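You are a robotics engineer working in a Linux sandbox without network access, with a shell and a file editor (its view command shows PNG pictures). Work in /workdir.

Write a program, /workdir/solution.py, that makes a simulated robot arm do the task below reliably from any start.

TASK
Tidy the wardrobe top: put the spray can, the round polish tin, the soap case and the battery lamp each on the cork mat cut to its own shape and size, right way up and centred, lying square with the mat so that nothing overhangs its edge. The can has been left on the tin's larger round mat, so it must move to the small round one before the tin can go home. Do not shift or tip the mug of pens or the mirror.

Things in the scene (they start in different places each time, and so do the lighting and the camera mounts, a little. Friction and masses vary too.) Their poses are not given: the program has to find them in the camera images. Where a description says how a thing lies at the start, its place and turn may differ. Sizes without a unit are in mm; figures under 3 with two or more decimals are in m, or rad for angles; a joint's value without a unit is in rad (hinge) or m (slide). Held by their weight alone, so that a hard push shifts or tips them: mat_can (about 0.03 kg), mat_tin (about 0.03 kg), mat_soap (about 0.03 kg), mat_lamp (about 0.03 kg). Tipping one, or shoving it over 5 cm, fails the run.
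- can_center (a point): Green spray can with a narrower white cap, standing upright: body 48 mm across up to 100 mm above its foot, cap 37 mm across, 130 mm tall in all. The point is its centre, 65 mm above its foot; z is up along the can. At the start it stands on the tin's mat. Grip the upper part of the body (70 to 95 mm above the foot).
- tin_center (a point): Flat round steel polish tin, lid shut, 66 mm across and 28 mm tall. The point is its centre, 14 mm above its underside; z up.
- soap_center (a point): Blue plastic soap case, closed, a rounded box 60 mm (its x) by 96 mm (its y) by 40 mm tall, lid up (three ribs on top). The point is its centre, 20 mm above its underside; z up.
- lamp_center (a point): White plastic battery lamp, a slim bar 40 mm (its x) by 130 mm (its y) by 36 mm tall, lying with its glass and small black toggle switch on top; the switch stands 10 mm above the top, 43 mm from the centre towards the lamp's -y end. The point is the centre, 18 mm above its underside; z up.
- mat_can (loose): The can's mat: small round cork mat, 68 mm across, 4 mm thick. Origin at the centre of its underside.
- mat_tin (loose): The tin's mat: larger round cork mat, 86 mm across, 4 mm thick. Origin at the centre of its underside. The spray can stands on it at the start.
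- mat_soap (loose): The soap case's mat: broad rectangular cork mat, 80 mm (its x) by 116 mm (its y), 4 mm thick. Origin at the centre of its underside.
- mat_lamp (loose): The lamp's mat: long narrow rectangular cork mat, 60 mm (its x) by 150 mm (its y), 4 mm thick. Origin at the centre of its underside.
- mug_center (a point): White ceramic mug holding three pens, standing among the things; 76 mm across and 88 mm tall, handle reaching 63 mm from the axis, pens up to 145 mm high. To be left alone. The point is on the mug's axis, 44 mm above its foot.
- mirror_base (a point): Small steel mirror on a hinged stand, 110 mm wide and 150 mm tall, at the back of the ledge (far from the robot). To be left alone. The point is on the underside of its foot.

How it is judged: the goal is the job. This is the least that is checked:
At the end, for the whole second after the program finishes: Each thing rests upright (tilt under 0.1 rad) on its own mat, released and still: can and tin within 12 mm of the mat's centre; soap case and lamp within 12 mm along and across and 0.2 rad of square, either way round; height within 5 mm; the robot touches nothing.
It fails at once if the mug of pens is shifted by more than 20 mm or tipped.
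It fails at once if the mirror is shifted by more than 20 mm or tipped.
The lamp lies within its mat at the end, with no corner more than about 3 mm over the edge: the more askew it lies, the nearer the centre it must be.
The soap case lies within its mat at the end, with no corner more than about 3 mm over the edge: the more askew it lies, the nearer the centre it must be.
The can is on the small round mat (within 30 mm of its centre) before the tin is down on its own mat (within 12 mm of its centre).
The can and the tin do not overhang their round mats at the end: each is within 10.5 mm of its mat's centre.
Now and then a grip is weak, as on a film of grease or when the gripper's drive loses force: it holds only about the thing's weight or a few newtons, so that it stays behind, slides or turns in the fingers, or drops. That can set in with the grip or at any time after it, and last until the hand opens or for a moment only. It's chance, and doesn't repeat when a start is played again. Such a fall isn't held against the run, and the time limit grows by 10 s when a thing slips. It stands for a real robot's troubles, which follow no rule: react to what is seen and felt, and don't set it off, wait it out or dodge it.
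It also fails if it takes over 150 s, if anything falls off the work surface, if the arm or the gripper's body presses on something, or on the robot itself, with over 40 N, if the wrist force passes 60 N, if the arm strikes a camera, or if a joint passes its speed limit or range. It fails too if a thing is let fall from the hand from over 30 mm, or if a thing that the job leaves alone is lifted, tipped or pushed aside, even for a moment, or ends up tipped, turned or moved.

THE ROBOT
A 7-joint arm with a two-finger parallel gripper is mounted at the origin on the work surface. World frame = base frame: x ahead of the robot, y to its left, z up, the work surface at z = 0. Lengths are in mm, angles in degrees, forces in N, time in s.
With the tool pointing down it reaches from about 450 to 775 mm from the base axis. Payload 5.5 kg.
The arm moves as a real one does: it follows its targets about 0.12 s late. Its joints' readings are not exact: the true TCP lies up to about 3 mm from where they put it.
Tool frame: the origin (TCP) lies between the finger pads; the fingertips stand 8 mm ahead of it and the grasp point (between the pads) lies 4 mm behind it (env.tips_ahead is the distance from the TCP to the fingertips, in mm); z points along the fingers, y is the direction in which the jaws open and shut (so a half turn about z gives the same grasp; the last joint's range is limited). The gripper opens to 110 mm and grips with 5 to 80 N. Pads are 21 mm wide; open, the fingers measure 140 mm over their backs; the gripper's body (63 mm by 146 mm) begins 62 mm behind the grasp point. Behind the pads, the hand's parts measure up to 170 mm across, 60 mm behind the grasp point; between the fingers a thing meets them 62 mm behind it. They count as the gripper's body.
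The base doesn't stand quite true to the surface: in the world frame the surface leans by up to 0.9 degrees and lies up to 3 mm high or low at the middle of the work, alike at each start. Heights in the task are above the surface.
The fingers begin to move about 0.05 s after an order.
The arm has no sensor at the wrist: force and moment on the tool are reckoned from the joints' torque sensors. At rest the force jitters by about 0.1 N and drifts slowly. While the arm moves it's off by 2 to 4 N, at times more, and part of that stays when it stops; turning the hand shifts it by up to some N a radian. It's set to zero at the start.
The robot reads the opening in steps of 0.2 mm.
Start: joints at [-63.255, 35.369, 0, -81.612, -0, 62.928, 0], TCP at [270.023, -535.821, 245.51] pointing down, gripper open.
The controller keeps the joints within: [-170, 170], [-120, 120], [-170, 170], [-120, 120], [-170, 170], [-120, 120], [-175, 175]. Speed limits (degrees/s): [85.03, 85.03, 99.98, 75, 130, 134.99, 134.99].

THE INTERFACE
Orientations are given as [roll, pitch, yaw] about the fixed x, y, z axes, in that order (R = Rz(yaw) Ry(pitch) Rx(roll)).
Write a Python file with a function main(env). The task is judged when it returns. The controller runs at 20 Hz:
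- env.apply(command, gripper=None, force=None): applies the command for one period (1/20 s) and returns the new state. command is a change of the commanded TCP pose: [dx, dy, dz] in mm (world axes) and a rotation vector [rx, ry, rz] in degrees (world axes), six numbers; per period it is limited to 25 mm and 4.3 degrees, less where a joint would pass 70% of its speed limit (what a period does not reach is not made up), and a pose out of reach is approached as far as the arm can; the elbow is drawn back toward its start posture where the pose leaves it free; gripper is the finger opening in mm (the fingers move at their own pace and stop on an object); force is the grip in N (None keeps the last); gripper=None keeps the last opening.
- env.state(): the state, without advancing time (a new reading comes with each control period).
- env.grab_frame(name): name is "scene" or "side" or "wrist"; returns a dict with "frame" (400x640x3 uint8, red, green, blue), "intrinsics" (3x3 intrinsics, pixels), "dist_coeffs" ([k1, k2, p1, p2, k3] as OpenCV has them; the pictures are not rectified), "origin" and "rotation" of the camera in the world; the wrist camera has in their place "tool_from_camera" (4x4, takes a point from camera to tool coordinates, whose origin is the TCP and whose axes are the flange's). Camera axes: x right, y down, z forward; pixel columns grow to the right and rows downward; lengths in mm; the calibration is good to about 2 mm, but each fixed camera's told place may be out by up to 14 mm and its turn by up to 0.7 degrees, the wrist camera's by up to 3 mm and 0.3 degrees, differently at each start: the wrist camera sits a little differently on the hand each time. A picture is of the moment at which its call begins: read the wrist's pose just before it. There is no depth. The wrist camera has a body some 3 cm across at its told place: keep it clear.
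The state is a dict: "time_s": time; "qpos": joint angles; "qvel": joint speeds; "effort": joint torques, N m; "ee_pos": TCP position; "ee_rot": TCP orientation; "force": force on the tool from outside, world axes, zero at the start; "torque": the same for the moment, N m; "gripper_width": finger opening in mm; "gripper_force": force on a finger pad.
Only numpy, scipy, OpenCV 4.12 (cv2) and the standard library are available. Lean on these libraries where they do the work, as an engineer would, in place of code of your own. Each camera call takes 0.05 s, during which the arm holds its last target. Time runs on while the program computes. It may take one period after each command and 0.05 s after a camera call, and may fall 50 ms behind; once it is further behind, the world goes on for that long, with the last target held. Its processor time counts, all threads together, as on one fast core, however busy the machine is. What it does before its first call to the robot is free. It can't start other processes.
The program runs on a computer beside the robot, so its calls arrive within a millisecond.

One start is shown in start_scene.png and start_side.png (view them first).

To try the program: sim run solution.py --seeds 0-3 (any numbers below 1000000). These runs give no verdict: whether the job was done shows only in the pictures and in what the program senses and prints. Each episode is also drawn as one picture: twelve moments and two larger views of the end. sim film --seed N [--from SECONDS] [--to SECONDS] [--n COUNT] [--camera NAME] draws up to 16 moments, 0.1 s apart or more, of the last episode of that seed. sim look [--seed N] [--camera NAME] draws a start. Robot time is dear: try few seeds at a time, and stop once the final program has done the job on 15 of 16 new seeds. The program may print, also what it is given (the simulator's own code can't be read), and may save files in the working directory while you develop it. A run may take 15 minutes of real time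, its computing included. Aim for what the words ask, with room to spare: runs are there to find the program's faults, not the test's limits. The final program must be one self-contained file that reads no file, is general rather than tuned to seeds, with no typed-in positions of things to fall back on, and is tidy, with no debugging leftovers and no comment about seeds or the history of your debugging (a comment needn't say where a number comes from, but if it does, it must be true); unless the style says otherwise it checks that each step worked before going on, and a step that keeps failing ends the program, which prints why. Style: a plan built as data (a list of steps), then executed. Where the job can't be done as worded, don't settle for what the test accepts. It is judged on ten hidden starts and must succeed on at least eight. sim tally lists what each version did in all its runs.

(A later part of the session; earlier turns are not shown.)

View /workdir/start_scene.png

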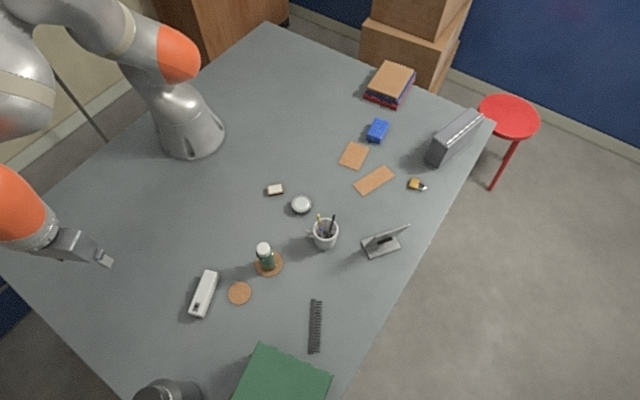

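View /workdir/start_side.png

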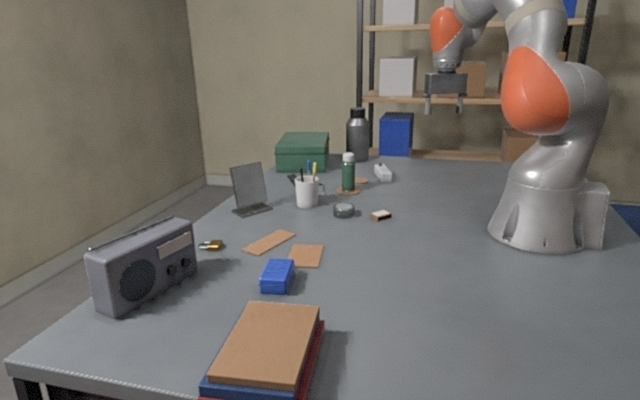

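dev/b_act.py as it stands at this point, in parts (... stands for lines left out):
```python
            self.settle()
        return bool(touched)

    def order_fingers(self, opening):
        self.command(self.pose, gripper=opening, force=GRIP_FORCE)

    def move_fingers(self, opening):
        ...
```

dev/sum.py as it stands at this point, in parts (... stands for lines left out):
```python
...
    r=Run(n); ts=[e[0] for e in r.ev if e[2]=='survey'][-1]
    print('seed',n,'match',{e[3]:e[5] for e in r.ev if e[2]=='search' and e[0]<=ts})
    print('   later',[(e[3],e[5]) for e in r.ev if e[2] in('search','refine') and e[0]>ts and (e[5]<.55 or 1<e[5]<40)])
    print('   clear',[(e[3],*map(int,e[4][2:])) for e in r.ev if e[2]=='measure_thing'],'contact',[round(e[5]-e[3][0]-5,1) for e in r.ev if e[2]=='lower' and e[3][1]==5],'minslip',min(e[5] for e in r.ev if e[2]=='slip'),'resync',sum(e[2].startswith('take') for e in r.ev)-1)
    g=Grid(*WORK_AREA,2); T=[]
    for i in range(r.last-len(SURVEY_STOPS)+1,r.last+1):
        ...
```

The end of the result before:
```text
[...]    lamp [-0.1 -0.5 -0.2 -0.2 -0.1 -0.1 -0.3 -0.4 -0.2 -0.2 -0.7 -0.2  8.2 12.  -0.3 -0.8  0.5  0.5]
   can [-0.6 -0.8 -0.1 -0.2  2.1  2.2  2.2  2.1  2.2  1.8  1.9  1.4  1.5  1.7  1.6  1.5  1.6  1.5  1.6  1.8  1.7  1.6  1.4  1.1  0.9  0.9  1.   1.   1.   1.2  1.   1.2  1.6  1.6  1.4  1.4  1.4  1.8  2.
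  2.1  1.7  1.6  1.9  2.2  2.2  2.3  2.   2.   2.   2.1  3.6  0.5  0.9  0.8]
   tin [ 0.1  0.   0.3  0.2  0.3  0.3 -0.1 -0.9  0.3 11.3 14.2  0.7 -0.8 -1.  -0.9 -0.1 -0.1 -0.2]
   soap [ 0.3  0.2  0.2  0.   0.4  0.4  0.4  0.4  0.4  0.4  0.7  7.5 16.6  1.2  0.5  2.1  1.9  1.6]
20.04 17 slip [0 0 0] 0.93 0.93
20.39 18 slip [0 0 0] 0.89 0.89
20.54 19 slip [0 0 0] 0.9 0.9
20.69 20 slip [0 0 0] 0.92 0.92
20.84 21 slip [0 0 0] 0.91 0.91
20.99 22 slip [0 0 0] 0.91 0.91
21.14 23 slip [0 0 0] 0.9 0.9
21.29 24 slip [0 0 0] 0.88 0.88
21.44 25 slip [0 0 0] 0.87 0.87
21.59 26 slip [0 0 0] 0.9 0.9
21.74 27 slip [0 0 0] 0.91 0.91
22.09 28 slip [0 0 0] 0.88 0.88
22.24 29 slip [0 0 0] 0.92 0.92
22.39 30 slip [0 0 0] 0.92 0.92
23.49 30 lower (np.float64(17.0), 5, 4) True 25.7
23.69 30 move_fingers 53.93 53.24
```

```bash
cd /workdir; python3 - <<'E'
import sys; sys.path.insert(0,'dev')
from ed import Ed
e=Ed('solution.py')
e.between("FIRM_GRIP = 35","CONTACT_FORCE","GRIP_FORCE = 35\nFEELING_SPEED = 4.5     # mm/s; the arm is stiff, so force builds up quickly on contact\n")
e.rep("def order_fingers(self, opening, force=FIRM_GRIP):","def order_fingers(self, opening):")
e.rep("gripper=opening, force=force","gripper=opening, force=GRIP_FORCE")
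e.rep("FIRM_GRIP / 3","GRIP_FORCE / 3")
e.between("            arm.order_fingers(0, LIGHT_GRIP)","\n    def set_down",'''            clear_of_top = MAT_THICKNESS + MODELS[job.thing].top + 12
            if not arm.lower(min(arm.pose[2], clear_of_top), 40, CRASH_FORCE / 3):
                arm.lower(self.grip.height, 1.5 * FEELING_SPEED, CONTACT_FORCE)
''')
e.rep("        self.arm.order_fingers(0, LIGHT_GRIP)\n","")
e.rep("- 5, 5, CONTACT_FORCE","- 4, FEELING_SPEED, CONTACT_FORCE")
e.rep("grip.place[2] + 6","grip.place[2] + 9")
e.save()
e=Ed('dev/sum.py'); e.rep("e[3][0]-5,1)","e[3][0]-4,1)"); e.rep("e[3][1]==5","e[3][1]==4.5"); e.save()
E
awk 'length>120{print FILENAME": "FNR}' solution.py; wc -l solution.py; sed -n 1,520p solution.py
```

```bash
cd /workdir; sed -n '521,$p' solution.py
```

```bash
cd /workdir; bash dev/go.sh 13 dev/i2.py; bash dev/go.sh 14-16; python3 dev/sum.py 13 14 15 16 | sed 's/np.float64//g'
```

```text
1090 solution.py
"""Tidy the wardrobe top: put the can, tin, soap case and lamp on their cork mats.

The wrist camera surveys the surface; things are found by template matching in top views and
measured by fitting their outlines to image edges. build_plan then makes the list of steps that
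execute runs. Lengths are in mm, angles in radians, heights above the surface unless stated.
"""
import copy
import functools
import itertools
from collections import Counter
from dataclasses import dataclass, field
from typing import Callable

import cv2
import numpy as np
from scipy import ndimage, sparse
from scipy.interpolate import make_interp_spline
from scipy.optimize import least_squares
from scipy.sparse.csgraph import dijkstra
from scipy.spatial.transform import Rotation

cv2.setNumThreads(1)


class StepFailed(Exception):
    """A step did not work this time; it may be tried again."""


# ---------------------------------------------------------------- geometry

def wrap(angle, period=2 * np.pi):
    return (angle + period / 2) % period - period / 2


def turned(xy, yaw):
    """The planar points xy, turned by yaw about the origin."""
    x, y = np.moveaxis(np.asarray(xy, float), -1, 0)
    return np.stack([np.cos(yaw) * x - np.sin(yaw) * y, np.sin(yaw) * x + np.cos(yaw) * y], -1)


def rigid(rotation, origin):
    matrix = np.eye(4)
    matrix[:3, :3], matrix[:3, 3] = rotation.as_matrix(), origin
    return matrix


def transform(matrix, points):
    return points @ matrix[:3, :3].T + matrix[:3, 3]


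def slab(half, corner, *heights):
    """Vertices of a rectangle with rounded corners, repeated at each of the heights."""
    angles = (np.arange(32) + 0.5) * np.pi / 16
    ring = np.c_[np.cos(angles), np.sin(angles)]
    xy = np.sign(ring) * (np.array(half) - corner) + corner * ring
    return np.vstack([np.c_[xy, np.full(len(xy), z)] for z in heights])


def disc(radius, *heights):
    return slab((radius, radius), radius, *heights)


def outside(xy, half, corner=0.0):
    """Signed distance of points from a centred rectangle with rounded corners."""
    over = np.abs(xy) - (np.array(half) - corner)
    return np.linalg.norm(np.maximum(over, 0), axis=-1) + np.minimum(over.max(-1), 0) - corner


def block(half, corner, top):
    """Rows of (x, y, top), at most 5 mm apart, that fill a rounded rectangle right to its rim."""
    xy = np.stack(np.meshgrid(*(np.linspace(-h, h, int(h / 2.5) + 2) for h in half)), -1).reshape(-1, 2)
    core = np.clip(xy, corner - np.array(half), np.array(half) - corner)
    xy = core + (xy - core) * corner / np.maximum(np.linalg.norm(xy - core, axis=1, keepdims=True), corner)
    return np.c_[xy, np.full(len(xy), top)]


# ---------------------------------------------------------------- what the things look like

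LIGHT, CORK, BLUE, GREEN = range(4)     # image channels


@dataclass(frozen=True)
class Section:
    """A level rounded rectangle: a patch of colour or, in the LIGHT channel, a ring of edges."""
    channel: int
    height: float
    half: tuple
    corner: float
    centre: tuple = (0, 0)

    @property
    def extent(self):
        return np.hypot(*np.add(self.half, np.abs(self.centre))) + 12


@dataclass(frozen=True)
class Model:
    half: tuple         # half sizes of the footprint
    corner: float       # corner radius of the footprint
    top: float          # height of the solid body
    sections: list      # to find it by
    outlines: list      # to measure it by: (convex part's vertices, channel, +1 if higher inside)
    least_match: float = 0.42

    @property
    def is_round(self):
        return self.corner == max(self.half)


def circle(channel, height, radius):
    return Section(channel, height, (radius, radius), radius)


def mat_model(half, corner):
    return Model(half, corner, MAT_THICKNESS, [Section(CORK, MAT_THICKNESS, half, corner)],
                 [(slab(half, corner, 2, MAT_THICKNESS), CORK, 1)], least_match=0.15)    # may be mostly covered


MAT_THICKNESS = 4
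MODELS = {
    "mat_can": mat_model((34, 34), 34),
    "mat_tin": mat_model((43, 43), 43),
    "mat_soap": mat_model((40, 58), 1),
    "mat_lamp": mat_model((30, 75), 1),
    "can": Model((24, 24), 24, 130, [circle(GREEN, 50, 24), circle(LIGHT, 130, 18.5)],
                 [(disc(24, 4, 100), GREEN, 1), (np.vstack([disc(18.5, 108, 127), disc(16, 130)]), LIGHT, 1)],
                 least_match=0.28),
    "tin": Model((33, 33), 33, 28, [circle(LIGHT, 27, 32.5), circle(LIGHT, 28, 25)],
                 [(disc(32.5, 26), LIGHT, 1), (disc(25, 28), LIGHT, 1)]),
    "soap": Model((30, 48), 5, 40, [Section(BLUE, 30, (30, 48), 5)],
                  [(np.vstack([slab((30, 48), 5, 4, 36), slab((27, 45), 3, 0, 40)]), BLUE, 1)]),
    "lamp": Model((20, 65), 3, 36, [Section(LIGHT, 35, (19.5, 64.5), 3)],
                  [(slab((19.5, 64.5), 3, 34), LIGHT, 1)]),
    "mug": Model((38, 38), 38, 88, [circle(LIGHT, 87, 38.5), circle(LIGHT, 87, 34)],
                 [(disc(38, 87), LIGHT, 1), (disc(34.5, 87), LIGHT, -1)], least_match=0.3),
    # The mirror is known by the front strip of its foot and by its top edge.
    "mirror": Model((35, 55), 2, 10, [Section(LIGHT, 9, (15, 55), 1, (-20, 0)),
                                      Section(LIGHT, 148, (2, 55), 1, (26, 0))], [], least_match=0.22),
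}
MATS = [name for name in MODELS if name.startswith("mat_")]

HANDLE = Section(LIGHT, 70, (13, 4), 2, (50, 0))    # of the mug

# The room each thing takes up.
BULKS = {
    "can": np.vstack([block((24, 24), 24, 108), block((18.5, 18.5), 18.5, 130)]),
    "tin": block((33, 33), 33, 28),
    "soap": block((30, 48), 5, 42),
    "lamp": block((20, 65), 3, 46),
    "mug": block((41, 41), 41, 145),
    "mirror": np.vstack([block((35, 55), 2, 10), block((25, 57), 2, 150) + (13, 0, 0)]),
}
HANDLE_BULK = block((14, 13), 4, 78) + (50, 0, 0)
HANDLE_ANY_WAY = block((63, 63), 63, 78)
SMALL_CLUTTER_HEIGHT, LARGE_CLUTTER_HEIGHT = 22, 120    # assumed, as clutter's height is not measured


# ---------------------------------------------------------------- pictures

@dataclass
class Edges:
    """Image edges that belong to known points of a body."""
    view: "View"
    points: np.ndarray      # on the body, in its own frame
    normals: np.ndarray     # outward, in the image
    pixels: np.ndarray      # where the edges were seen

    def misfit(self, tool_from_body):
        expected = self.view.camera.project(transform(tool_from_body, self.points))
        return ((expected - self.pixels) * self.normals).sum(1)


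class Camera:
    """The wrist camera: its lens, and its mount with a correction found at run time."""

    def __init__(self, shot):
        self.told_focal = np.diag(shot["intrinsics"])[:2]
        self.centre = shot["intrinsics"][:2, 2]
        self.k1, self.k2 = shot["dist_coeffs"][:2]
        self.told_mount = np.array(shot["tool_from_camera"])
        self.correct(np.zeros(3), np.zeros(3), 0)

    def correct(self, shift, turn, zoom):
        self.from_tool = np.linalg.inv(self.told_mount @ rigid(Rotation.from_rotvec(turn), shift))
        self.focal = self.told_focal * (1 + zoom)

    def project(self, tool_points):
        """Pixels in the rectified picture."""
        points = transform(self.from_tool, tool_points)
        return points[..., :2] / np.maximum(points[..., 2:], 1) * self.focal + self.centre


def finger(side, opening, depth=64):
    """Corners of one finger in the tool frame."""
    return np.array([(x, side * (opening / 2 + y), z)
                     for x in (-10.5, 10.5) for y in (0, 15) for z in (8, -depth)])


def fill_hull(mask, pixels, margin):
    hull = cv2.convexHull(np.clip(pixels, -5000, 5000).round().astype(np.int32))
    cv2.fillConvexPoly(mask, hull, 1)
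    cv2.polylines(mask, [hull], True, 1, 2 * margin)


def sample(image, pixels, border=0):
    return cv2.remap(image, pixels.astype(np.float32), None, cv2.INTER_LINEAR, borderValue=border)


class View:
    """A rectified wrist picture, split into channels, with the tool pose it was taken from."""

    def __init__(self, camera, shot, state):
        self.camera = camera
        self.opening = state["gripper_width"]
        self.tool = rigid(Rotation.from_euler("xyz", state["ee_rot"], degrees=True), state["ee_pos"])
        self.tool_from_world = np.linalg.inv(self.tool)
        rgb = cv2.undistort(shot["frame"], shot["intrinsics"], shot["dist_coeffs"])
        rgb = cv2.GaussianBlur(rgb.astype(np.float32), (0, 0), 0.7)
        grey = np.median(rgb[:340:8, ::8].reshape(-1, 3), axis=0)
        r, g, b = (plane * gain for plane, gain in zip(cv2.split(rgb), grey.mean() / grey))
        total = r + g + b + 40
        self.channels = [np.log(total) * 2.5,
                         np.minimum(r - b, 2.5 * (r - g)) / (0.13 * total),
                         (b - np.maximum(r, g)) / (0.15 * total),
                         np.minimum(g - r, 2 * (g - b)) / (0.10 * total)]
        for colour in self.channels[1:]:
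            np.clip(colour, 0, 1.5, out=colour)
        self.palm = np.zeros(total.shape, np.uint8)
        fill_hull(self.palm, camera.project(slab((17, 85), 1, -64, -90)), 12)
        self.hand = self.palm.copy()
        for side in (1, -1):
            fill_hull(self.hand, camera.project(finger(side, self.opening)), 12)

    def project(self, world_points):
        return self.camera.project(transform(self.tool_from_world, world_points))

    def find_edges(self, outline, tool_from_body, reach, hidden):
        """Searches across the expected outline, reach pixels each way, for its edge."""
        vertices, channel, sign = outline
        corners = self.camera.project(transform(tool_from_body, vertices))
        loop = cv2.convexHull(corners.astype(np.float32), returnPoints=False).ravel()
        loop = np.r_[loop, loop[0]]
        sides = np.diff(corners[loop], axis=0)
        lengths = np.linalg.norm(sides, axis=1)
        run = np.r_[0, np.cumsum(lengths)]
        stations = (np.arange(48) + 0.5) / 48 * run[-1]
        points = np.stack([np.interp(stations, run, axis) for axis in vertices[loop].T], 1)
        side = np.searchsorted(run, stations) - 1
        normals = sides[side, ::-1] * (1, -1) / lengths[side, None]
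        expected = self.camera.project(transform(tool_from_body, points))

        steps = np.arange(-reach - 2, reach + 3)
        probes = expected[:, None] + steps[:, None] * normals[:, None]
        profile = sign * sample(self.channels[channel], probes)
        fall = profile[:, :-2] - profile[:, 2:]
        blocked = sample(hidden, probes, border=1) > 0
        fall[blocked[:, :-2] | blocked[:, 2:]] = np.nan
        best = np.nan_to_num(fall[:, 1:-1], nan=-1).argmax(1) + 1
        before, peak, after = (fall[np.arange(len(best)), best + k] for k in (-1, 0, 1))
        good = (peak > (0.1 if channel == LIGHT else 0.2)) & (peak > before) & (peak >= after)
        offset = steps[best + 1] + 0.5 * (before - after) / np.minimum(before - 2 * peak + after, -1e-6)
        return Edges(self, points[good], normals[good], (expected + offset[:, None] * normals)[good])


@dataclass
class Grid:
    """Square cells on the surface; rows run along world x, columns along world y."""
    low: tuple
    high: tuple
    cell: float
    shape: tuple = field(init=False)

    def __post_init__(self):
        self.shape = tuple(int(n) + 1 for n in np.subtract(self.high, self.low) / self.cell)

    def xy(self, index):
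        return np.add(self.low, np.multiply(index, self.cell))

    def index(self, xy):
        index = np.round(np.subtract(xy, self.low) / self.cell).astype(int)
        return tuple(np.clip(index, 0, np.subtract(self.shape, 1)).T)

    def points(self):
        return self.xy(np.moveaxis(np.indices(self.shape), 0, -1))


def square(radius, cell, centre=(0, 0)):
    radius = np.ceil(radius / cell) * cell
    return Grid(np.subtract(centre, radius), np.add(centre, radius + cell / 2), cell)


# ---------------------------------------------------------------- the scene

WORK_AREA = (220, -620), (920, 620)
SEARCH_AREA = (260, -570), (800, 570)
BACK_OF_LEDGE = (750, -400), (910, 400)
WORK_MIDDLE = np.mean(WORK_AREA, axis=0)


class Scene:
    """What is known of the surface and the things on it."""

    def __init__(self):
        self.plane = np.zeros(3)    # slopes along x and y, and world z at WORK_MIDDLE
        self.poses = {}             # name: (x, y, yaw)
        self.handle_is_known = False
        self.clutter = np.zeros((0, 3))     # rows of (x, y, height) taken by other things

    def surface_z(self, xy):
        return (xy - WORK_MIDDLE) @ self.plane[:2] + self.plane[2]

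    def lean(self):
        return Rotation.from_rotvec([self.plane[1], -self.plane[0], 0])

    def distance(self, name, xy):
        """How far points lie outside a thing's footprint."""
        pose, model = self.poses[name], MODELS[name]
        return outside(turned(xy - pose[:2], -pose[2]), model.half, model.corner)

    def seat(self, name, xy):
        """The height of a thing's underside when it rests at xy."""
        on_mat = name not in MATS and any(self.distance(mat, xy) < 0 for mat in MATS if mat in self.poses)
        return MAT_THICKNESS * on_mat

    def frame(self, name, pose):
        z = self.surface_z(pose[:2]) + self.seat(name, pose[:2])
        return rigid(self.lean() * Rotation.from_rotvec([0, 0, pose[2]]), [*pose[:2], z])

    def top_view(self, view, image, hidden, grid, height):
        """The image laid on the grid at a height, and the cells of which it tells."""
        index = np.float32([(0, 0), (0, 1), (1, 0)])
        xy = grid.xy(index)
        origin, right, down = transform(view.camera.from_tool @ view.tool_from_world,
                                        np.c_[xy, self.surface_z(xy) + height])
        lens = np.vstack([np.c_[np.diag(view.camera.focal), view.camera.centre], (0, 0, 1)])
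        warp = lens @ np.c_[right - origin, down - origin, origin]
        size = grid.shape[::-1]
        return (cv2.warpPerspective(image, warp, size, flags=cv2.WARP_INVERSE_MAP | cv2.INTER_LINEAR),
                cv2.warpPerspective(1 - hidden, warp, size, flags=cv2.WARP_INVERSE_MAP))

    def evidence(self, views, grid, channel, height):
        """Top views of a colour, or of the directions of edges, averaged over the views."""
        total, count = 0, 0
        for view in views:
            image, seen = self.top_view(view, view.channels[channel], view.hand, grid, height)
            seen = cv2.erode(seen, np.ones((5, 5))).astype(np.float32)
            layers = edge_directions(image, 0.08) if channel == LIGHT else [np.clip(3 * image - 0.8, 0, 1)]
            total, count = total + np.array(layers) * seen, count + seen
        return total / np.maximum(count, min(2, len(views)))

    def search(self, name, views, area, stacked):
        """The best pose in the area and its match, 0 to 1. If stacked, things and mats may overlap."""
        model = MODELS[name]
        rim = max(model.half) + 20
        grid = Grid(np.subtract(area.low, rim), np.add(area.high, rim), area.cell)
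        evidence = [self.evidence(views, grid, section.channel, section.height) for section in model.sections]
        cells = grid.points()
        allowed = np.all((cells >= area.low) & (cells <= area.high), axis=-1)
        for other in self.poses:
            if other != name and (not stacked or (other in MATS) == (name in MATS)):
                allowed &= self.distance(other, cells) > 10
        best = None, -np.inf
        for yaw in [0] if model.is_round else np.arange(-12, 12) * np.pi / 24:
            score = allowed / len(evidence) * sum(
                cv2.filter2D(layer, -1, kernel, borderType=cv2.BORDER_CONSTANT)
                for section, layers in zip(model.sections, evidence)
                for layer, kernel in zip(layers, template(section, yaw, grid.cell)))
            if score.max() > best[1]:
                best = np.r_[grid.xy(np.unravel_index(score.argmax(), grid.shape)), yaw], score.max()
        return best

    def covered(self, view, names, margin):
        """Mask of the pixels taken up by the hand and the named things."""
        mask = view.hand.copy()
        for name in names:
            model = MODELS[name]
            solid = transform(self.frame(name, self.poses[name]), slab(model.half, model.corner, 0, model.top))
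            fill_hull(mask, view.project(solid), margin)
        return mask

    def edges_of(self, name, views, reach):
        """The thing's edges in the views, but for those that the hand or taller things hide."""
        body = self.frame(name, self.poses[name])
        taller = [other for other in self.poses if MODELS[other].top > MODELS[name].top
                  and self.distance(other, self.poses[name][:2]) < 200]
        found = []
        for view in views:
            hidden = self.covered(view, taller, 1)
            found += [view.find_edges(outline, view.tool_from_world @ body, reach, hidden)
                      for outline in MODELS[name].outlines]
        return [edges for edges in found if len(edges.points) >= 6]

    def misfit(self, name, values, found):
        """Pixel errors for values (x, y, yaw, swell): blur makes an outline seem swollen or shrunk."""
        body = self.frame(name, values[:3])
        return np.concatenate([[]] + [edges.misfit(edges.view.tool_from_world @ body) + values[3]
                                      for edges in found])

    def refine(self, name, views):
        """Fits the thing's pose to its edges; returns the number of edge points that agree."""
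        scale = np.array([10, 10, 0.2, 0.3])
        for reach in (6, 3):
            start = np.r_[self.poses[name], 0]
            found = self.edges_of(name, views, reach)
            fit = least_squares(lambda change: np.r_[change, self.misfit(name, start + change * scale, found)],
                                np.zeros(4), loss="cauchy", ftol=1e-4)
            self.poses[name] = (start + fit.x * scale)[:3]
        return np.sum(np.abs(fit.fun[4:]) < 1.5)

    def calibrate(self, views):
        """Adjusts camera, surface and known poses together, to the things' and fingers' edges."""
        camera, names = views[0].camera, list(self.poses)
        scale = np.r_[2, 2, 2, np.radians([0.2, 0.2, 0.2]), 0.005, 0.02, 0.02, 5,
                      np.tile((20, 20, 0.5, 0.5), len(names))]
        start = np.r_[np.zeros(7), self.plane, np.ravel([(*self.poses[name], 0) for name in names])]

        def adopt(change):
            shift, turn, zoom, self.plane, things = np.split(start + change * scale, [3, 6, 7, 10])
            camera.correct(shift, turn, zoom)
            things = dict(zip(names, things.reshape(-1, 4)))
            self.poses = {name: values[:3] for name, values in things.items()}
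            return things

        def misfit(change):
            things = [self.misfit(name, values, found[name]) for name, values in adopt(change).items()]
            return np.concatenate(things + [edges.misfit(np.eye(4)) for edges in fingers] + [2 * change])

        change = np.zeros_like(start)
        for reach in (10, 3):
            found = {name: self.edges_of(name, views, reach) for name in names}
            fingers = [view.find_edges((finger(side, view.opening), LIGHT, -1), np.eye(4), reach, view.palm)
                       for view in views[::2] for side in (1, -1)]
            fit = least_squares(misfit, change, loss="cauchy", f_scale=reach / 3, ftol=1e-3)
            change = fit.x
            adopt(change)

    def find_handle(self, views):
        """Turns the mug's pose to its handle, if one direction clearly stands out."""
        yaws = np.radians(np.arange(0, 360, 4))
        kernels = np.array([template(HANDLE, yaw, 1.5) for yaw in yaws])
        grid = square(HANDLE.extent, 1.5, self.poses["mug"][:2])
        match = np.tensordot(kernels, self.evidence(views, grid, LIGHT, HANDLE.height), 3)
        self.poses["mug"][2] = yaws[match.argmax()]
        rival = match[np.abs(wrap(yaws - yaws[match.argmax()])) > 0.5].max()
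        self.handle_is_known = match.max() > max(0.16, 1.7 * rival)

    def map_clutter(self, views):
        """Marks where most views show something coloured or bright that is none of the known things."""
        grid = Grid(*WORK_AREA, 4)
        votes, count, cells = 0, 0, grid.points()
        for view in views:
            light = np.uint8(30 * (view.channels[LIGHT] - 9))
            bright = cv2.subtract(light, cv2.medianBlur(light, 91)) > 24
            odd = np.float32(bright | (np.maximum.reduce(view.channels[1:]) > 0.4))
            odd, seen = self.top_view(view, odd, self.covered(view, self.poses, 6), grid, SMALL_CLUTTER_HEIGHT / 2)
            votes, count = votes + odd * seen, count + seen
        blobs, total = ndimage.label(ndimage.binary_fill_holes(votes > 0.55 * np.maximum(count, 2)), np.ones((3, 3)))
        rows = [np.zeros((0, 3))]
        for blob in (blobs == label for label in range(1, total + 1)):
            area = blob.sum() * grid.cell ** 2
            if area > 70 ** 2:
                rows.append(np.insert(cells[ndimage.binary_dilation(blob)], 2, LARGE_CLUTTER_HEIGHT, axis=1))
            elif area > 18 ** 2:
                rows.append(np.insert(cells[blob], 2, SMALL_CLUTTER_HEIGHT, axis=1))
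        self.clutter = np.vstack(rows)

    def obstacles(self, leave_out):
        """Rows of (x, y, height) that cover everything standing on the surface."""
        rows = [self.clutter]
        for name, bulk in [*BULKS.items(), ("mug", HANDLE_BULK if self.handle_is_known else HANDLE_ANY_WAY)]:
            if name != leave_out:
                pose = self.poses[name]
                rows.append(np.c_[pose[:2] + turned(bulk[:, :2], pose[2]), bulk[:, 2] + MAT_THICKNESS])
        return np.vstack(rows)


def edge_directions(image, floor):
    """Cosine and sine of twice the gradient's angle, faded where the gradient is under floor."""
    dx, dy = (cv2.Sobel(image, cv2.CV_32F, *order, scale=1 / 8) for order in ((1, 0), (0, 1)))
    power = dx * dx + dy * dy + np.float32(floor ** 2)
    return [(dx * dx - dy * dy) / power, 2 * dx * dy / power]


def template(section, yaw, cell):
    """Kernels that answer with 1 to perfect evidence of the section."""
    xy = turned(square(section.extent, cell).points(), -yaw)
    distance = np.float32(outside(xy - section.centre, section.half, section.corner))
    if section.channel == LIGHT:
        weight = np.exp(-0.5 * (distance / 1.5) ** 2)
        return [layer * weight / weight.sum() for layer in edge_directions(distance, 1e-3)]
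    within = (distance < 0) & (distance > (-9 if section.channel == CORK else -np.inf))     # a mat's border
    around = (distance > 2) & (distance < 10)
    return [within / within.sum() - around / around.sum()]


# ---------------------------------------------------------------- planning grips and routes

@dataclass(frozen=True)
class Job:
    thing: str
    mat: str
    grip_height: float      # of the TCP above the thing's underside
    speed: float            # while carrying, mm/s

    @property
    def width(self):
        return 2 * MODELS[self.thing].half[0]


@dataclass
class Grip:
    pick: np.ndarray        # hand poses with the thing standing at its start
    place: np.ndarray       # and on its mat
    opening: float          # of the fingers on the way down
    shift: float            # of the TCP from the thing's centre, along tool x
    height: float           # of the TCP above the thing's underside
    clearance: float
    cost: float
```

```text
REACH = 430, 740
TWIST_LIMIT = np.radians(155)   # of the hand, from tool x pointing at the base
AMPLE_CLEARANCE = 25
ROUTE_MARGIN = 16
CARRY_HEIGHT = 20               # of a carried thing's underside, where nothing is in the way
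TRAVEL_HEIGHT = 200             # of the TCP; the fingers clear everything


def hand_pose(xy, height, yaw, tilt=0.0):
    """A TCP pose with the fingers down; tilt swings them about the jaws' axis, to the camera's side."""
    return np.array([xy[0], xy[1], height, yaw, tilt], float)


def at_height(pose, height):
    return hand_pose(pose, height, *pose[3:])


def within_reach(xy):
    """The nearest place over which the hand can stand."""
    radius = np.linalg.norm(xy)
    return xy * np.clip(radius, *REACH) / radius


def facing_base(xy):
    return np.pi + np.arctan2(xy[..., 1], xy[..., 0])


def hand_parts(opening):
    """The hand seen from above at yaw 0: (centre, half sizes, underside's height above the TCP)."""
    return [((0, 0), (10.5, opening / 2 + 15), -8),         # fingers
            ((0, 0), (31.5, max(73, opening / 2 + 30)), 64),    # body
            ((-60, -10), (38, 20), 110),                    # camera and bracket
            ((0, 0), (60, 60), 135)]                        # wrist


def hand_clearance(obstacles, pose, opening):
    """Least distance from the hand to the obstacles when it comes straight down to the pose."""
    local = turned(obstacles[:, :2] - pose[:2], -pose[3])
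    return min(np.maximum(outside(local - centre, half), pose[2] + bottom - obstacles[:, 2])
               .min(initial=AMPLE_CLEARANCE) for centre, half, bottom in hand_parts(opening))


def choose_grip(scene, job, present_yaw):
    """The grip for a job: with as much room as is useful, then plain and with little turning."""
    obstacles, is_round = scene.obstacles(job.thing), MODELS[job.thing].is_round

    def options(pose, opening, shift, height):
        yaws = (present_yaw + np.radians(np.arange(-360, 361, 15)) if is_round
                else pose[2] + np.pi * (np.arange(-3, 4) + 0.5))
        yaws = yaws[np.abs(yaws - facing_base(pose)) < TWIST_LIMIT]
        height += scene.seat(job.thing, pose[:2])
        hands = np.array([hand_pose(pose[:2] + turned((shift, 0), yaw), height, yaw) for yaw in yaws])
        near = obstacles[np.linalg.norm(obstacles[:, :2] - pose[:2], axis=1) < 130 + abs(shift)]
        room = np.array([hand_clearance(near, hand, opening) for hand in hands])
        cramped = ((AMPLE_CLEARANCE - room) / 5) ** 2 + 100 * (room < 0)
        return hands, room, cramped + 0.1 * np.abs(yaws - facing_base(pose))

    # Each choice maps to its cost; only the long things can be gripped off centre or high.
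    slacks = {26: 0, 14: 4}
    shifts = {0: 0} if is_round else {0: 0, -18: 5, 18: 5}
    lifts = {0: 0} if is_round else {0: 0, 13: 7}
    grips = []
    for slack, shift, lift in itertools.product(slacks, shifts, lifts):
        hold = job.width + slack, shift, job.grip_height + lift
        picks, pick_room, pick_cost = options(scene.poses[job.thing], *hold)
        places, place_room, place_cost = options(scene.poses[job.mat], *hold)
        turning = 0.6 * np.abs(picks[:, 3:4] - present_yaw) + np.abs(picks[:, 3:4] - places[:, 3])
        cost = slacks[slack] + shifts[shift] + lifts[lift] + pick_cost[:, None] + place_cost + turning
        i, j = np.unravel_index(cost.argmin(), cost.shape)
        grips.append(Grip(picks[i], places[j], *hold, min(pick_room[i], place_room[j]), cost[i, j]))
    return min(grips, key=lambda grip: grip.cost)


def cheapest_path(cost, start, end):
    """Indices of the cheapest chain of neighbouring cells through a 3-D array of costs."""
    cost = np.pad(cost, 1, constant_values=np.inf)
    flat = cost.ravel()
    cells = np.flatnonzero(np.isfinite(flat))
    moves = np.array([move for move in itertools.product((-1, 0, 1), repeat=3) if move > (0, 0, 0)])
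    others = cells[:, None] + moves @ (cost[0].size, cost.shape[2], 1)
    weights = (flat[cells, None] + flat[others]) * np.linalg.norm(moves, axis=1)
    usable = np.isfinite(weights)
    graph = sparse.csr_matrix((weights[usable], (cells[np.nonzero(usable)[0]], others[usable])), (flat.size,) * 2)
    first, last = (np.ravel_multi_index(np.add(index, 1), cost.shape) for index in (start, end))
    _, onward = dijkstra(graph, directed=False, indices=last, return_predecessors=True)
    path = [first]
    while path[-1] != last:
        if onward[path[-1]] < 0:
            raise StepFailed("there is no route within the arm's reach")
        path.append(onward[path[-1]])
    return np.transpose(np.unravel_index(path, cost.shape)) - 1.0


def plan_route(scene, job, grip):
    """Hand poses for carrying: low over bare surface, over other things only if need be."""
    grid, start, end = Grid(*WORK_AREA, 8), grip.pick, grip.place
    model, cells = MODELS[job.thing], grid.points()
    obstacles = scene.obstacles(job.thing)
    tops = np.full(grid.shape, -1000, np.float32)
    np.maximum.at(tops, grid.index(obstacles[:, :2]), obstacles[:, 2])
    mats = np.float32(np.any([scene.distance(mat, cells) < 0 for mat in MATS if mat != job.mat], axis=0))
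    yaws = np.linspace(start[3], end[3], 2 + int(abs(end[3] - start[3]) / 0.2))
    nearby = square(130, grid.cell).points()

    def highest_under(image, yaw, centre, half, corner=0):
        covered = outside(turned(nearby, -yaw) - centre, half, corner) < ROUTE_MARGIN
        return cv2.dilate(image, covered.astype(np.uint8))

    heights, costs = [], []
    lowest = CARRY_HEIGHT + grip.height
    for yaw in yaws:
        load = yaw, (-grip.shift, 0), model.half[::-1], model.corner
        below = highest_under(tops, *load)
        needed = [highest_under(tops, yaw, centre, half) - bottom for centre, half, bottom in hand_parts(job.width)]
        height = np.maximum(np.max(needed + [below + grip.height], axis=0) + ROUTE_MARGIN, lowest)
        heights.append(height)
        cost = 1 + (height - lowest) / 8 + np.where(below > 0, 6 + below / 8, 0) + 1.5 * highest_under(mats, *load)
        costs.append(cost + cv2.blur(cost, (5, 5)))
    radius = np.linalg.norm(cells, axis=-1)
    ends = np.linalg.norm([start[:2], end[:2]], axis=1)
    reachable = (radius > min(REACH[0], ends.min() - 10)) & (radius < max(REACH[1], ends.max() + 10))
    path = cheapest_path(np.where(reachable, costs, np.inf),
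                         (0, *grid.index(start[:2])), (len(yaws) - 1, *grid.index(end[:2])))
    path = ndimage.gaussian_filter1d(np.pad(path, ((4, 4), (0, 0)), "edge"), 1.5, axis=0, mode="nearest")

    route = np.zeros((len(path), 5))
    route[:, :2] = grid.xy(path[:, 1:])
    route[:, 3] = np.interp(path[:, 0], np.arange(len(yaws)), yaws)
    route[0], route[-1] = start, end
    needed = np.array(heights)[tuple(path.round().astype(int).T)]
    run = np.r_[0, np.cumsum(np.linalg.norm(np.diff(path, axis=0), axis=1))] * grid.cell
    route[:, 2] = (needed - np.maximum(np.abs(run[:, None] - run) - 25, 0)).max(1)     # ramps up and down
    return route


def easiest_order(scene, orders, hand):
    """The order of jobs with the roomiest grips, the lowest routes and the least travel."""
    @functools.cache
    def difficulty(job, done):
        future = copy.copy(scene)
        future.poses = scene.poses | {other.thing: scene.poses[other.mat] for other in done}
        grip = choose_grip(future, job, facing_base(scene.poses[job.thing]))
        return grip.cost + np.sum(plan_route(future, job, grip)[:, 2] - grip.height - CARRY_HEIGHT) / 150

    def cost(jobs):
        stops = [hand] + [scene.poses[job.mat] for job in jobs]
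        travel = sum(np.linalg.norm(a[:2] - b[:2]) for a, b in itertools.pairwise(stops))
        return travel / 500 + sum(difficulty(job, frozenset(jobs[:i])) for i, job in enumerate(jobs))

    return min(orders, key=cost)


# ---------------------------------------------------------------- the arm

PERIOD = 0.05
FULLY_OPEN = 110
GRIP_FORCE = 35
FEELING_SPEED = 4.5     # mm/s; the arm is stiff, so force builds up quickly on contact
CONTACT_FORCE = 4
CRASH_FORCE = 18


def timed(poses, speed):
    """One pose per period along the poses, eased in and out, within the joints' speeds."""
    knots = np.arange(len(poses))
    poses = make_interp_spline(knots, poses, k=1)(np.linspace(0, knots[-1], 10 * knots[-1] + 1))
    radius, azimuth = np.linalg.norm(poses[:, :2], axis=1), facing_base(poses)
    span = np.hypot(radius - 275 * np.sin(poses[:, 4]), poses[:, 2] + 275 - 360)    # shoulder to wrist
    elbow = 2 * np.arccos(np.minimum(span / 820, 0.99))
    angles = np.degrees([azimuth, elbow, poses[:, 3], poses[:, 3] - azimuth, poses[:, 4]]).T
    durations = np.maximum(np.linalg.norm(np.diff(poses[:, :3], axis=0), axis=1) / speed,
                           (np.abs(np.diff(angles, axis=0)) / (45, 44, 78, 78, 40)).max(1))
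    times = np.r_[0, np.cumsum(durations + 1e-6)]
    steady = make_interp_spline(times, poses, k=1)(np.linspace(0, times[-1], int(times[-1] / PERIOD) + 2))
    return ndimage.uniform_filter1d(np.pad(steady, ((1, 2), (0, 0)), "edge"), 5, axis=0, mode="nearest")


class Arm:
    """Moves the hand through poses given relative to the surface."""

    def __init__(self, env, scene):
        self.env, self.scene = env, scene
        self.camera = Camera(env.grab_frame("wrist"))
        self.state = env.state()
        self.is_gripping = False
        self.take_reading_as_target()
        yaw = facing_base(self.position)
        self.pose = hand_pose(self.position, self.position[2], yaw + wrap(np.radians(self.state["ee_rot"][2]) - yaw))

    def take_reading_as_target(self):
        self.position = np.array(self.state["ee_pos"])
        self.rotation = Rotation.from_euler("xyz", self.state["ee_rot"], degrees=True)

    def command(self, pose, **gripper):
        position = np.r_[pose[:2], self.scene.surface_z(pose[:2]) + pose[2]]
        rotation = self.scene.lean() * Rotation.from_euler("xyz", [np.pi, pose[4], pose[3]])
        change = np.r_[position - self.position, (rotation * self.rotation.inv()).as_rotvec(degrees=True)]
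        self.state = self.env.apply(change, **gripper)
        self.pose, self.position, self.rotation = pose, position, rotation

    def settle(self):
        for _ in range(20):
            before = self.state
            self.command(self.pose)
            if (np.abs(self.state["ee_pos"] - before["ee_pos"]).max() < 0.12
                    and np.abs(wrap(self.state["ee_rot"] - before["ee_rot"], 360)).max() < 0.05):
                return

    def follow(self, poses, speed, watch=None):
        """Moves through the poses. Stops early, returning why, if watch() returns a reason."""
        for pose in timed(np.vstack([self.pose, poses]), speed):
            self.command(pose)
            reason = watch and watch()
            if reason:
                return reason
        for _ in range(4):      # the controller drops any part of a step that it has to limit
            self.settle()
            if np.linalg.norm(self.state["ee_pos"] - self.position) < 0.8:
                return None
            self.take_reading_as_target()
        raise StepFailed("the arm does not reach its target")

    def move_vertically(self, height, speed=250, watch=None):
        if abs(height - self.pose[2]) > 0.5:
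            return self.follow([at_height(self.pose, height)], speed, watch)
        return None

    def travel(self, pose):
        """Goes to a pose on an arc about the base."""
        poses = np.linspace(self.pose, pose, 12)
        radius = np.linspace(*np.linalg.norm(poses[[0, -1], :2], axis=1), 12)
        azimuth = np.linspace(*facing_base(poses[[0, -1]]), 12)
        poses[:, :2] = -radius[:, None] * np.c_[np.cos(azimuth), np.sin(azimuth)]
        self.follow(poses, 420)

    def halt(self):
        """Comes to rest, sinking no further."""
        self.command(at_height(self.pose, max(self.pose[2], self.height())))
        self.settle()

    def height(self):
        return self.state["ee_pos"][2] - self.scene.surface_z(self.state["ee_pos"][:2])

    def lower(self, height, speed, force):
        """Goes down to the height unless something pushes back first; returns whether it did."""
        readings = [self.state["force"][2]]

        def resisted():
            readings.append(self.state["force"][2])
            return readings[-1] - np.median(readings[-20:-1]) > force

        touched = self.move_vertically(height, speed, resisted)
        if touched:
            self.command(at_height(self.pose, self.height() + speed * PERIOD + 0.2))
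            self.settle()
        return bool(touched)

    def order_fingers(self, opening):
        self.is_gripping = opening == 0
        self.command(self.pose, gripper=opening, force=GRIP_FORCE)

    def move_fingers(self, opening):
        """Orders an opening and returns the one at which the fingers come to rest."""
        self.order_fingers(opening)
        widths = [self.state["gripper_width"]]
        while abs(widths[-1] - opening) > 1.5 and len(widths) < 60:
            self.command(self.pose)
            widths.append(self.state["gripper_width"])
            if len(widths) > 5 and np.ptp(widths[-4:]) < 0.3:
                break
        return widths[-1]

    def is_empty(self):
        return not self.is_gripping or self.state["gripper_width"] < 15

    def look(self):
        state = self.env.state()
        return View(self.camera, self.env.grab_frame("wrist"), state)


class SlipWatch:
    """Tells when a held thing has left the fingers or moved in them, by feel and by sight.

    The thing's edges in a picture taken at the grasp are tried against each later picture,
    unmoved and after each of the MOTIONS: slides along tool x and z, degrees about the jaws' axis.
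    """
    MOTIONS = np.array(list(itertools.product(range(-12, 13, 3), range(-4, 27, 2), range(-20, 21, 4))))
    SLIGHT = np.all(np.abs(MOTIONS) <= (3, 2, 4), axis=1)

    def __init__(self, arm, job, grip):
        self.arm, self.width, self.periods = arm, arm.state["gripper_width"], 0
        model, view, camera = MODELS[job.thing], arm.look(), arm.camera
        face_z = max(grip.height - model.top, -25)      # the top, or the can's shoulder
        silhouette = np.zeros_like(view.hand)
        body = slab(model.half[::-1], model.corner, face_z, face_z + 20) - (grip.shift, 0, 0)
        fill_hull(silhouette, camera.project(body), 4)
        edges = self.edge_image(view)
        strength = np.linalg.norm(edges, axis=2) * silhouette * (1 - view.hand)
        rows, columns = np.unravel_index(np.argsort(strength, axis=None)[-2000::8], strength.shape)
        self.reference = edges[rows, columns] / np.sum(strength[rows, columns] ** 2)

        to_tool = np.linalg.inv(camera.from_tool)
        rays = np.c_[(np.c_[columns, rows] - camera.centre) / camera.focal, np.ones(len(rows))] @ to_tool[:3, :3].T
        points = to_tool[:3, 3] + rays * (face_z - to_tool[2, 3]) / rays[:, 2:]
        turns = Rotation.from_euler("y", self.MOTIONS[:, 2:], degrees=True).as_matrix()
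        slides = np.insert(self.MOTIONS[:, :2], 1, 0, axis=1)
        self.pixels = camera.project(points @ turns.transpose(0, 2, 1) + slides[:, None])

    @staticmethod
    def edge_image(view):
        edges = cv2.merge(edge_directions(view.channels[LIGHT], 0.06))
        return cv2.GaussianBlur(edges, (0, 0), 1.2) - cv2.blur(edges, (15, 15))

    def has_moved(self):
        match = np.tensordot(sample(self.edge_image(self.arm.look()), self.pixels), self.reference)
        return match[self.SLIGHT].max() < max(0.8 * match.max(), 0.2)

    def __call__(self):
        self.periods += 1
        if abs(self.arm.state["gripper_width"] - self.width) > 3:
            return "it slipped out of the grip"
        if self.arm.state["gripper_force"] < GRIP_FORCE / 3:
            return "the grip lost its force"
        if self.periods % 2 == 0 and self.has_moved() and self.has_moved():     # two pictures must agree
            return "it slid or turned in the fingers"
        return None


# ---------------------------------------------------------------- the steps

SURVEY_STOPS = ([(690, azimuth, 330, 15) for azimuth in (-40, -20, 0, 20, 40)]      # radius, degrees,
                + [(525, azimuth, 310, 0) for azimuth in (44, 22, 0, -22, -44)])    # height, tilt in degrees
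LEAST_EDGE_POINTS = 28
LEAST_BORDER = 5.5      # of cork showing all round a placed thing; 10 if it is dead centre


class Tidier:
    """The steps of the job. Each checks its outcome and raises StepFailed if it did not work."""

    def __init__(self, env):
        self.scene = Scene()
        self.arm = Arm(env, self.scene)
        self.grip = None
        self.astray = False     # whether the present job's thing may not be where it was last seen
        self.in_doubt = set()   # things that a slipping thing may have knocked

    def sweep(self):
        views = []
        for radius, azimuth, height, tilt in SURVEY_STOPS:
            xy = turned((radius, 0), np.radians(azimuth))
            self.arm.travel(hand_pose(xy, height, facing_base(xy), np.radians(tilt)))
            views.append(self.arm.look())
        return views

    def look_around(self, xy):
        views, yaw = [], self.arm.pose[3]
        for offset in ((0, -60), (45, 0), (0, 60)):
            self.arm.travel(hand_pose(within_reach(xy + turned(offset, yaw)), 270, yaw))
            views.append(self.arm.look())
        return views

    def look_down_on(self, name, yaw):
        self.arm.travel(hand_pose(within_reach(self.scene.poses[name][:2]), TRAVEL_HEIGHT, yaw))
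        return [self.arm.look()]

    def find(self, name, views, area, stacked=True):
        pose, match = self.scene.search(name, views, area, stacked)
        if match < MODELS[name].least_match:
            raise StepFailed(f"the {name} is not to be seen the right way up (best match {match:.2f})")
        self.scene.poses[name] = pose

    def measure(self, name, views):
        if self.scene.refine(name, views) < LEAST_EDGE_POINTS:
            raise StepFailed(f"the outline of the {name} is unclear")

    def sight(self, name, views, radius):
        """Finds and measures a thing near its known place, from more sides if it is hidden or in glare."""
        xy = self.scene.poses[name][:2]
        try:
            self.find(name, views, square(radius, 2, xy))
            self.measure(name, views)
        except StepFailed:
            views += self.look_around(xy)
            self.find(name, views, square(radius, 2, xy))
            self.measure(name, views)

    def survey(self):
        """Finds everything. Coloured things come first, as they need no exact calibration."""
        scene, views, area = self.scene, self.sweep(), Grid(*SEARCH_AREA, 2.5)
        scene.poses = {}
        for name in ("mat_soap", "mat_lamp", "mat_tin", "mat_can", "soap"):
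            self.find(name, views, area, stacked=False)
        scene.calibrate(views)
        self.find("can", views, square(30, 2, scene.poses["mat_tin"][:2]))
        for name in ("mug", "lamp", "tin"):
            self.find(name, views, area, stacked=False)
        for name in scene.poses:
            self.measure(name, views)
        self.find("mirror", views, Grid(*BACK_OF_LEDGE, 2), stacked=False)
        scene.find_handle(views)
        scene.map_clutter(views)

    def recover(self, job):
        """After a mishap: lets go, and searches near where the thing was last known, then everywhere."""
        self.withdraw()
        if not self.astray:
            return
        xy = self.scene.poses[job.thing][:2]
        try:
            views = self.look_around(xy)
            self.find(job.thing, views, square(110, 2, xy))
            self.measure(job.thing, views)
        except StepFailed:
            views = self.sweep()
            self.find(job.thing, views, Grid(*WORK_AREA, 2.5))
            self.measure(job.thing, views)
        self.astray = False

    def measure_mat(self, job):
        """Measures the mat from above, turned as for setting down, so that the arm's errors cancel."""
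        yaw = choose_grip(self.scene, job, self.arm.pose[3]).place[3]
        self.sight(job.mat, self.look_down_on(job.mat, yaw), 50)

    def measure_thing(self, job):
        """Measures the thing from above, turned as for gripping it, and settles on the grip."""
        yaw = choose_grip(self.scene, job, self.arm.pose[3]).pick[3]
        self.astray = True
        self.sight(job.thing, self.look_down_on(job.thing, yaw), 15)
        self.grip = choose_grip(self.scene, job, yaw)
        if self.grip.clearance < 0:
            raise StepFailed("there is no room for the hand")

    def grasp(self, job):
        arm, grip = self.arm, self.grip
        arm.order_fingers(grip.opening)
        arm.follow([at_height(grip.pick, TRAVEL_HEIGHT - 20)], 250)
        just_above = grip.pick[2] - grip.height + MODELS[job.thing].top + 18
        if arm.lower(just_above, 220, CRASH_FORCE) or arm.lower(grip.pick[2], 70, CRASH_FORCE / 2):
            raise StepFailed("the hand met something on its way down")
        width = arm.move_fingers(0)
        if abs(width - job.width) > 3:
            raise StepFailed(f"the fingers closed to {width:.0f} mm, not {job.width} mm")

    def carry(self, job):
        """Lifts the thing and takes it to just above its mat."""
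        arm, grip = self.arm, self.grip
        watch = SlipWatch(arm, job, grip)
        route = plan_route(self.scene, job, grip)
        trouble = (arm.move_vertically(route[0, 2], 100, watch) or arm.follow(route, job.speed, watch)
                   or arm.move_vertically(grip.place[2] + 9, 100, watch))
        if trouble:
            self.put_down_nearby(job, route)
            self.scene.poses[job.thing] = np.r_[arm.pose[:2], arm.pose[3] + np.pi / 2]
            self.in_doubt |= {name for name in MODELS if self.scene.distance(name, arm.pose[:2]) < 150}
            raise StepFailed(trouble)

    def put_down_nearby(self, job, route):
        """After a slip: stops, and sets down what is still held at the nearest low part of the route."""
        arm = self.arm
        arm.halt()
        low = self.grip.height + CARRY_HEIGHT
        here = np.linalg.norm((route - arm.pose) * (1, 1, 0, 50, 0), axis=1).argmin()
        stops = np.r_[0, np.flatnonzero(route[:, 2] < low + 10), len(route) - 1]
        there = stops[np.abs(stops - here).argmin()]
        if not arm.is_empty() and np.linalg.norm(route[there, :2] - route[here, :2]) > 3:
            way = route[np.linspace(here, there, abs(there - here) + 1).round().astype(int)]
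            arm.follow(way + (0, 0, 15, 0, 0), job.speed, arm.is_empty)
        if not arm.is_empty():
            clear_of_top = MAT_THICKNESS + MODELS[job.thing].top + 12
            if not arm.lower(min(arm.pose[2], clear_of_top), 40, CRASH_FORCE / 3):
                arm.lower(self.grip.height, 1.5 * FEELING_SPEED, CONTACT_FORCE)

    def set_down(self, job):
        """Lowers the thing until the mat bears it, and lets go."""
        self.scene.poses[job.thing] = self.scene.poses[job.mat].copy()
        if not self.arm.lower(self.grip.place[2] - 4, FEELING_SPEED, CONTACT_FORCE):
            print(f"{job.thing}: no contact felt at the mat's height; the inspection will tell")
        self.withdraw()

    def inspect(self, job):
        """Measures the thing and its mat in the same pictures."""
        scene, arm, model = self.scene, self.arm, MODELS[job.thing]
        views = [arm.look()]
        arm.travel(hand_pose(within_reach(arm.pose[:2] + turned((55, 0), arm.pose[3])), 235, arm.pose[3]))
        views.append(arm.look())
        self.sight(job.thing, views, 40)
        self.astray = False
        self.sight(job.mat, views, 20)
        pose = scene.poses[job.thing]
        rim = pose[:2] + turned(slab(model.half, model.corner, 0)[:, :2], pose[2])
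        border = -scene.distance(job.mat, rim).max()
        offset = np.linalg.norm(pose[:2] - scene.poses[job.mat][:2])
        finding = f"{offset:.1f} mm from the mat's centre, narrowest border {border:.1f} mm"
        if border < LEAST_BORDER:
            raise StepFailed(finding)
        self.in_doubt.discard(job.thing)
        print(f"{job.thing} in place at {arm.state['time_s']:.0f} s: {finding}")

    def inspect_if_in_doubt(self, job):
        if job.thing in self.in_doubt:
            self.look_down_on(job.thing, choose_grip(self.scene, job, self.arm.pose[3]).pick[3])
            self.astray = True
            self.inspect(job)

    def withdraw(self):
        """Lets go, opening only a little, and rises clear."""
        arm = self.arm
        if not arm.is_empty():
            arm.move_fingers(min(arm.state["gripper_width"] + 14, FULLY_OPEN))
        arm.move_vertically(max(arm.pose[2], TRAVEL_HEIGHT))
        arm.move_fingers(FULLY_OPEN)


# ---------------------------------------------------------------- the plan

CAN = Job("can", "mat_can", grip_height=78, speed=170)
TIN = Job("tin", "mat_tin", grip_height=15, speed=250)
SOAP = Job("soap", "mat_soap", grip_height=19, speed=250)
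LAMP = Job("lamp", "mat_lamp", grip_height=18, speed=250)
ATTEMPTS = 5


@dataclass(frozen=True)
class Step:
    action: Callable
    job: Job = None

    def run(self, tidier):
        self.action(tidier, *([self.job] if self.job else []))

    def __str__(self):
        return self.action.__name__ + (f" {self.job.thing}" if self.job else "")


def steps_of(job):
    actions = Tidier.measure_mat, Tidier.measure_thing, Tidier.grasp, Tidier.carry, Tidier.set_down, Tidier.inspect
    return [Step(action, job) for action in actions]


def build_plan(scene, hand):
    """The steps of all four jobs, in the easiest order that has the can before the tin."""
    orders = [jobs for jobs in itertools.permutations((CAN, TIN, SOAP, LAMP)) if jobs.index(CAN) < jobs.index(TIN)]
    jobs = easiest_order(scene, orders, hand)
    return [step for job in jobs for step in steps_of(job)] + [Step(Tidier.inspect_if_in_doubt, job) for job in jobs]


def execute(tidier, plan):
    """Runs the steps in turn; a failed step starts its job afresh. Returns whether all got done."""
    failures = Counter()
    while plan:
        step, *plan = plan
        try:
            step.run(tidier)
        except StepFailed as reason:
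            print(f"{step} failed at {tidier.arm.state['time_s']:.0f} s: {reason}")
            failures[step.job] += 1
            if failures[step.job] == ATTEMPTS:
                print(f"Giving up at '{step}' after {ATTEMPTS} attempts: {reason}")
                tidier.withdraw()
                return False
            while plan and plan[0].job == step.job:
                plan.pop(0)
            plan = ([Step(Tidier.recover, step.job)] + steps_of(step.job) if step.job else [step]) + plan
    return True


def main(env):
    tidier = Tidier(env)
    if execute(tidier, [Step(Tidier.survey)]) and execute(tidier, build_plan(tidier.scene, tidier.arm.pose)):
        print("All four things are on their mats.")
```

```text
seed 13: ran (108.55 s, 3.6 s of it while the program computed)
  peaks (forces smoothed over 0.04 s; joint_speed as a share of its limit): {'wrist_N': 9.74, 'joint_speed': 0.59}
  printed:
    inject lamp 22.8
    carry lamp failed at 24 s: it slid or turned in the fingers
    lamp in place at 39 s: 0.7 mm from the mat's centre, narrowest border 9.3 mm
    inject can 55.6
    carry can failed at 57 s: it slid or turned in the fingers
    can in place at 74 s: 1.8 mm from the mat's centre, narrowest border 8.2 mm
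    inject soap 85.9
    carry soap failed at 86 s: it slid or turned in the fingers
    measure_thing soap failed at 92 s: there is no room for the hand
    measure_thing soap failed at 97 s: there is no room for the hand
    measure_thing soap failed at 102 s: there is no room for the hand
    measure_thing soap failed at 107 s: there is no room for the hand
    Giving up at 'measure_thing soap' after 5 attempts: there is no room for the hand
    KEY 69458
seed 13 drawn, picture: /workdir/pics/film_21_13.png
1 run
seed 14: ran (88.56 s, 3.66 s of it while the program computed)
  peaks (forces smoothed over 0.04 s; joint_speed as a share of its limit): {'wrist_N': 13.7, 'joint_speed': 0.59}
  printed:
    soap: no contact felt at the mat's height; the inspection will tell
    soap in place at 29 s: 2.2 mm from the mat's centre, narrowest border 7.6 mm
    carry lamp failed at 36 s: the grip lost its force
    lamp in place at 55 s: 0.5 mm from the mat's centre, narrowest border 9.5 mm
    can in place at 73 s: 0.9 mm from the mat's centre, narrowest border 9.1 mm
    tin in place at 87 s: 0.9 mm from the mat's centre, narrowest border 9.2 mm
    All four things are on their mats.
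    KEY 45479
seed 15: ran (72.45 s, 3.45 s of it while the program computed)
  peaks (forces smoothed over 0.04 s; joint_speed as a share of its limit): {'wrist_N': 18.28, 'joint_speed': 0.57}
  printed:
    lamp in place at 29 s: 0.1 mm from the mat's centre, narrowest border 9.7 mm
    can in place at 44 s: 0.5 mm from the mat's centre, narrowest border 9.5 mm
    soap in place at 57 s: 0.4 mm from the mat's centre, narrowest border 9.5 mm
    tin in place at 71 s: 0.7 mm from the mat's centre, narrowest border 9.3 mm
    All four things are on their mats.
    KEY 97184
seed 16: ran (78.1 s, 3.6 s of it while the program computed)
  peaks (forces smoothed over 0.04 s; joint_speed as a share of its limit): {'wrist_N': 13.51, 'joint_speed': 0.58}
  printed:
    lamp in place at 30 s: 0.3 mm from the mat's centre, narrowest border 9.7 mm
    can in place at 44 s: 0.5 mm from the mat's centre, narrowest border 9.5 mm
    soap in place at 61 s: 1.6 mm from the mat's centre, narrowest border 8.3 mm
    tin in place at 77 s: 0.6 mm from the mat's centre, narrowest border 9.4 mm
    All four things are on their mats.
    KEY 49780
seed 14 drawn, picture: /workdir/pics/film_24_14.png
seed 15 drawn, picture: /workdir/pics/film_24_15.png
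seed 16 drawn, picture: /workdir/pics/film_24_16.png
3 run
seed 13 match {'mat_soap': 0.85, 'mat_lamp': 0.89, 'mat_tin': 0.72, 'mat_can': 0.89, 'soap': 0.85, 'can': 0.4, 'mug': 0.56, 'lamp': 0.89, 'tin': 0.64, 'mirror': 0.53}
   later [('can', 0.43), ('can', 0.44), ('can', 0.44), ('can', 0.4), ('mat_can', 0.41), ('soap', 39), ('soap', 37)]
   clear [('lamp', 66, 25, 0, 18), ('lamp', 66, 25, 0, 18), ('can', 74, 25, 0, 78), ('can', 74, 25, 0, 78), ('soap', 86, 25, 0, 19)] contact [(0.1), (0.5)] minslip 0.05 resync 0
   route lamp h 20 gap 25   route lamp h 20 gap 25   route can h 28 gap 17   route can h 20 gap 25   route soap h 66 gap 14
seed 14 match {'mat_soap': 0.89, 'mat_lamp': 0.9, 'mat_tin': 0.67, 'mat_can': 0.84, 'soap': 0.84, 'can': 0.4, 'mug': 0.62, 'lamp': 0.84, 'tin': 0.56, 'mirror': 0.5}
   later [('mat_soap', 0.35), ('can', 0.41), ('can', 0.41), ('mat_can', 0.44), ('tin', 0.49), ('tin', 0.51)]
   clear [('soap', 86, 25, 0, 19), ('lamp', 66, 15, 18, 18), ('lamp', 66, 15, 18, 18), ('can', 74, 25, 0, 78), ('tin', 92, 25, 0, 15)] contact [(-3.9), (-0.8), (0.3), (-0.6)] minslip 0.65 resync 0
   route soap h 20 gap 25   route lamp h 20 gap 15   route lamp h 20 gap 15   route can h 20 gap 25   route tin h 20 gap 25
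seed 15 match {'mat_soap': 0.79, 'mat_lamp': 0.91, 'mat_tin': 0.66, 'mat_can': 0.85, 'soap': 0.7, 'can': 0.29, 'mug': 0.64, 'lamp': 0.76, 'tin': 0.57, 'mirror': 0.53}
   later [('can', 0.31), ('can', 0.41), ('mat_can', 0.41), ('mat_soap', 0.34)]
   clear [('lamp', 66, 25, 0, 18), ('can', 74, 25, 0, 78), ('soap', 86, 25, 0, 19), ('tin', 92, 25, 0, 15)] contact [(0.2), (0.3), (0.1), (0.2)] minslip 0.62 resync 0
   route lamp h 20 gap 19   route can h 20 gap 25   route soap h 20 gap 25   route tin h 20 gap 25
seed 16 match {'mat_soap': 0.82, 'mat_lamp': 0.86, 'mat_tin': 0.62, 'mat_can': 0.89, 'soap': 0.7, 'can': 0.47, 'mug': 0.61, 'lamp': 0.76, 'tin': 0.71, 'mirror': 0.46}
   later [('mat_lamp', 0.43), ('can', 0.43), ('can', 0.44), ('mat_can', 0.35), ('mat_soap', 0.16)]
   clear [('lamp', 66, 25, 0, 18), ('can', 74, 25, 0, 78), ('soap', 86, 25, 0, 19), ('tin', 92, 25, 0, 15)] contact [(1.3), (0.8), (1.5), (0.4)] minslip 0.65 resync 0
   route lamp h 20 gap 25   route can h 20 gap 25   route soap h 20 gap 25   route tin h 20 gap 23
```

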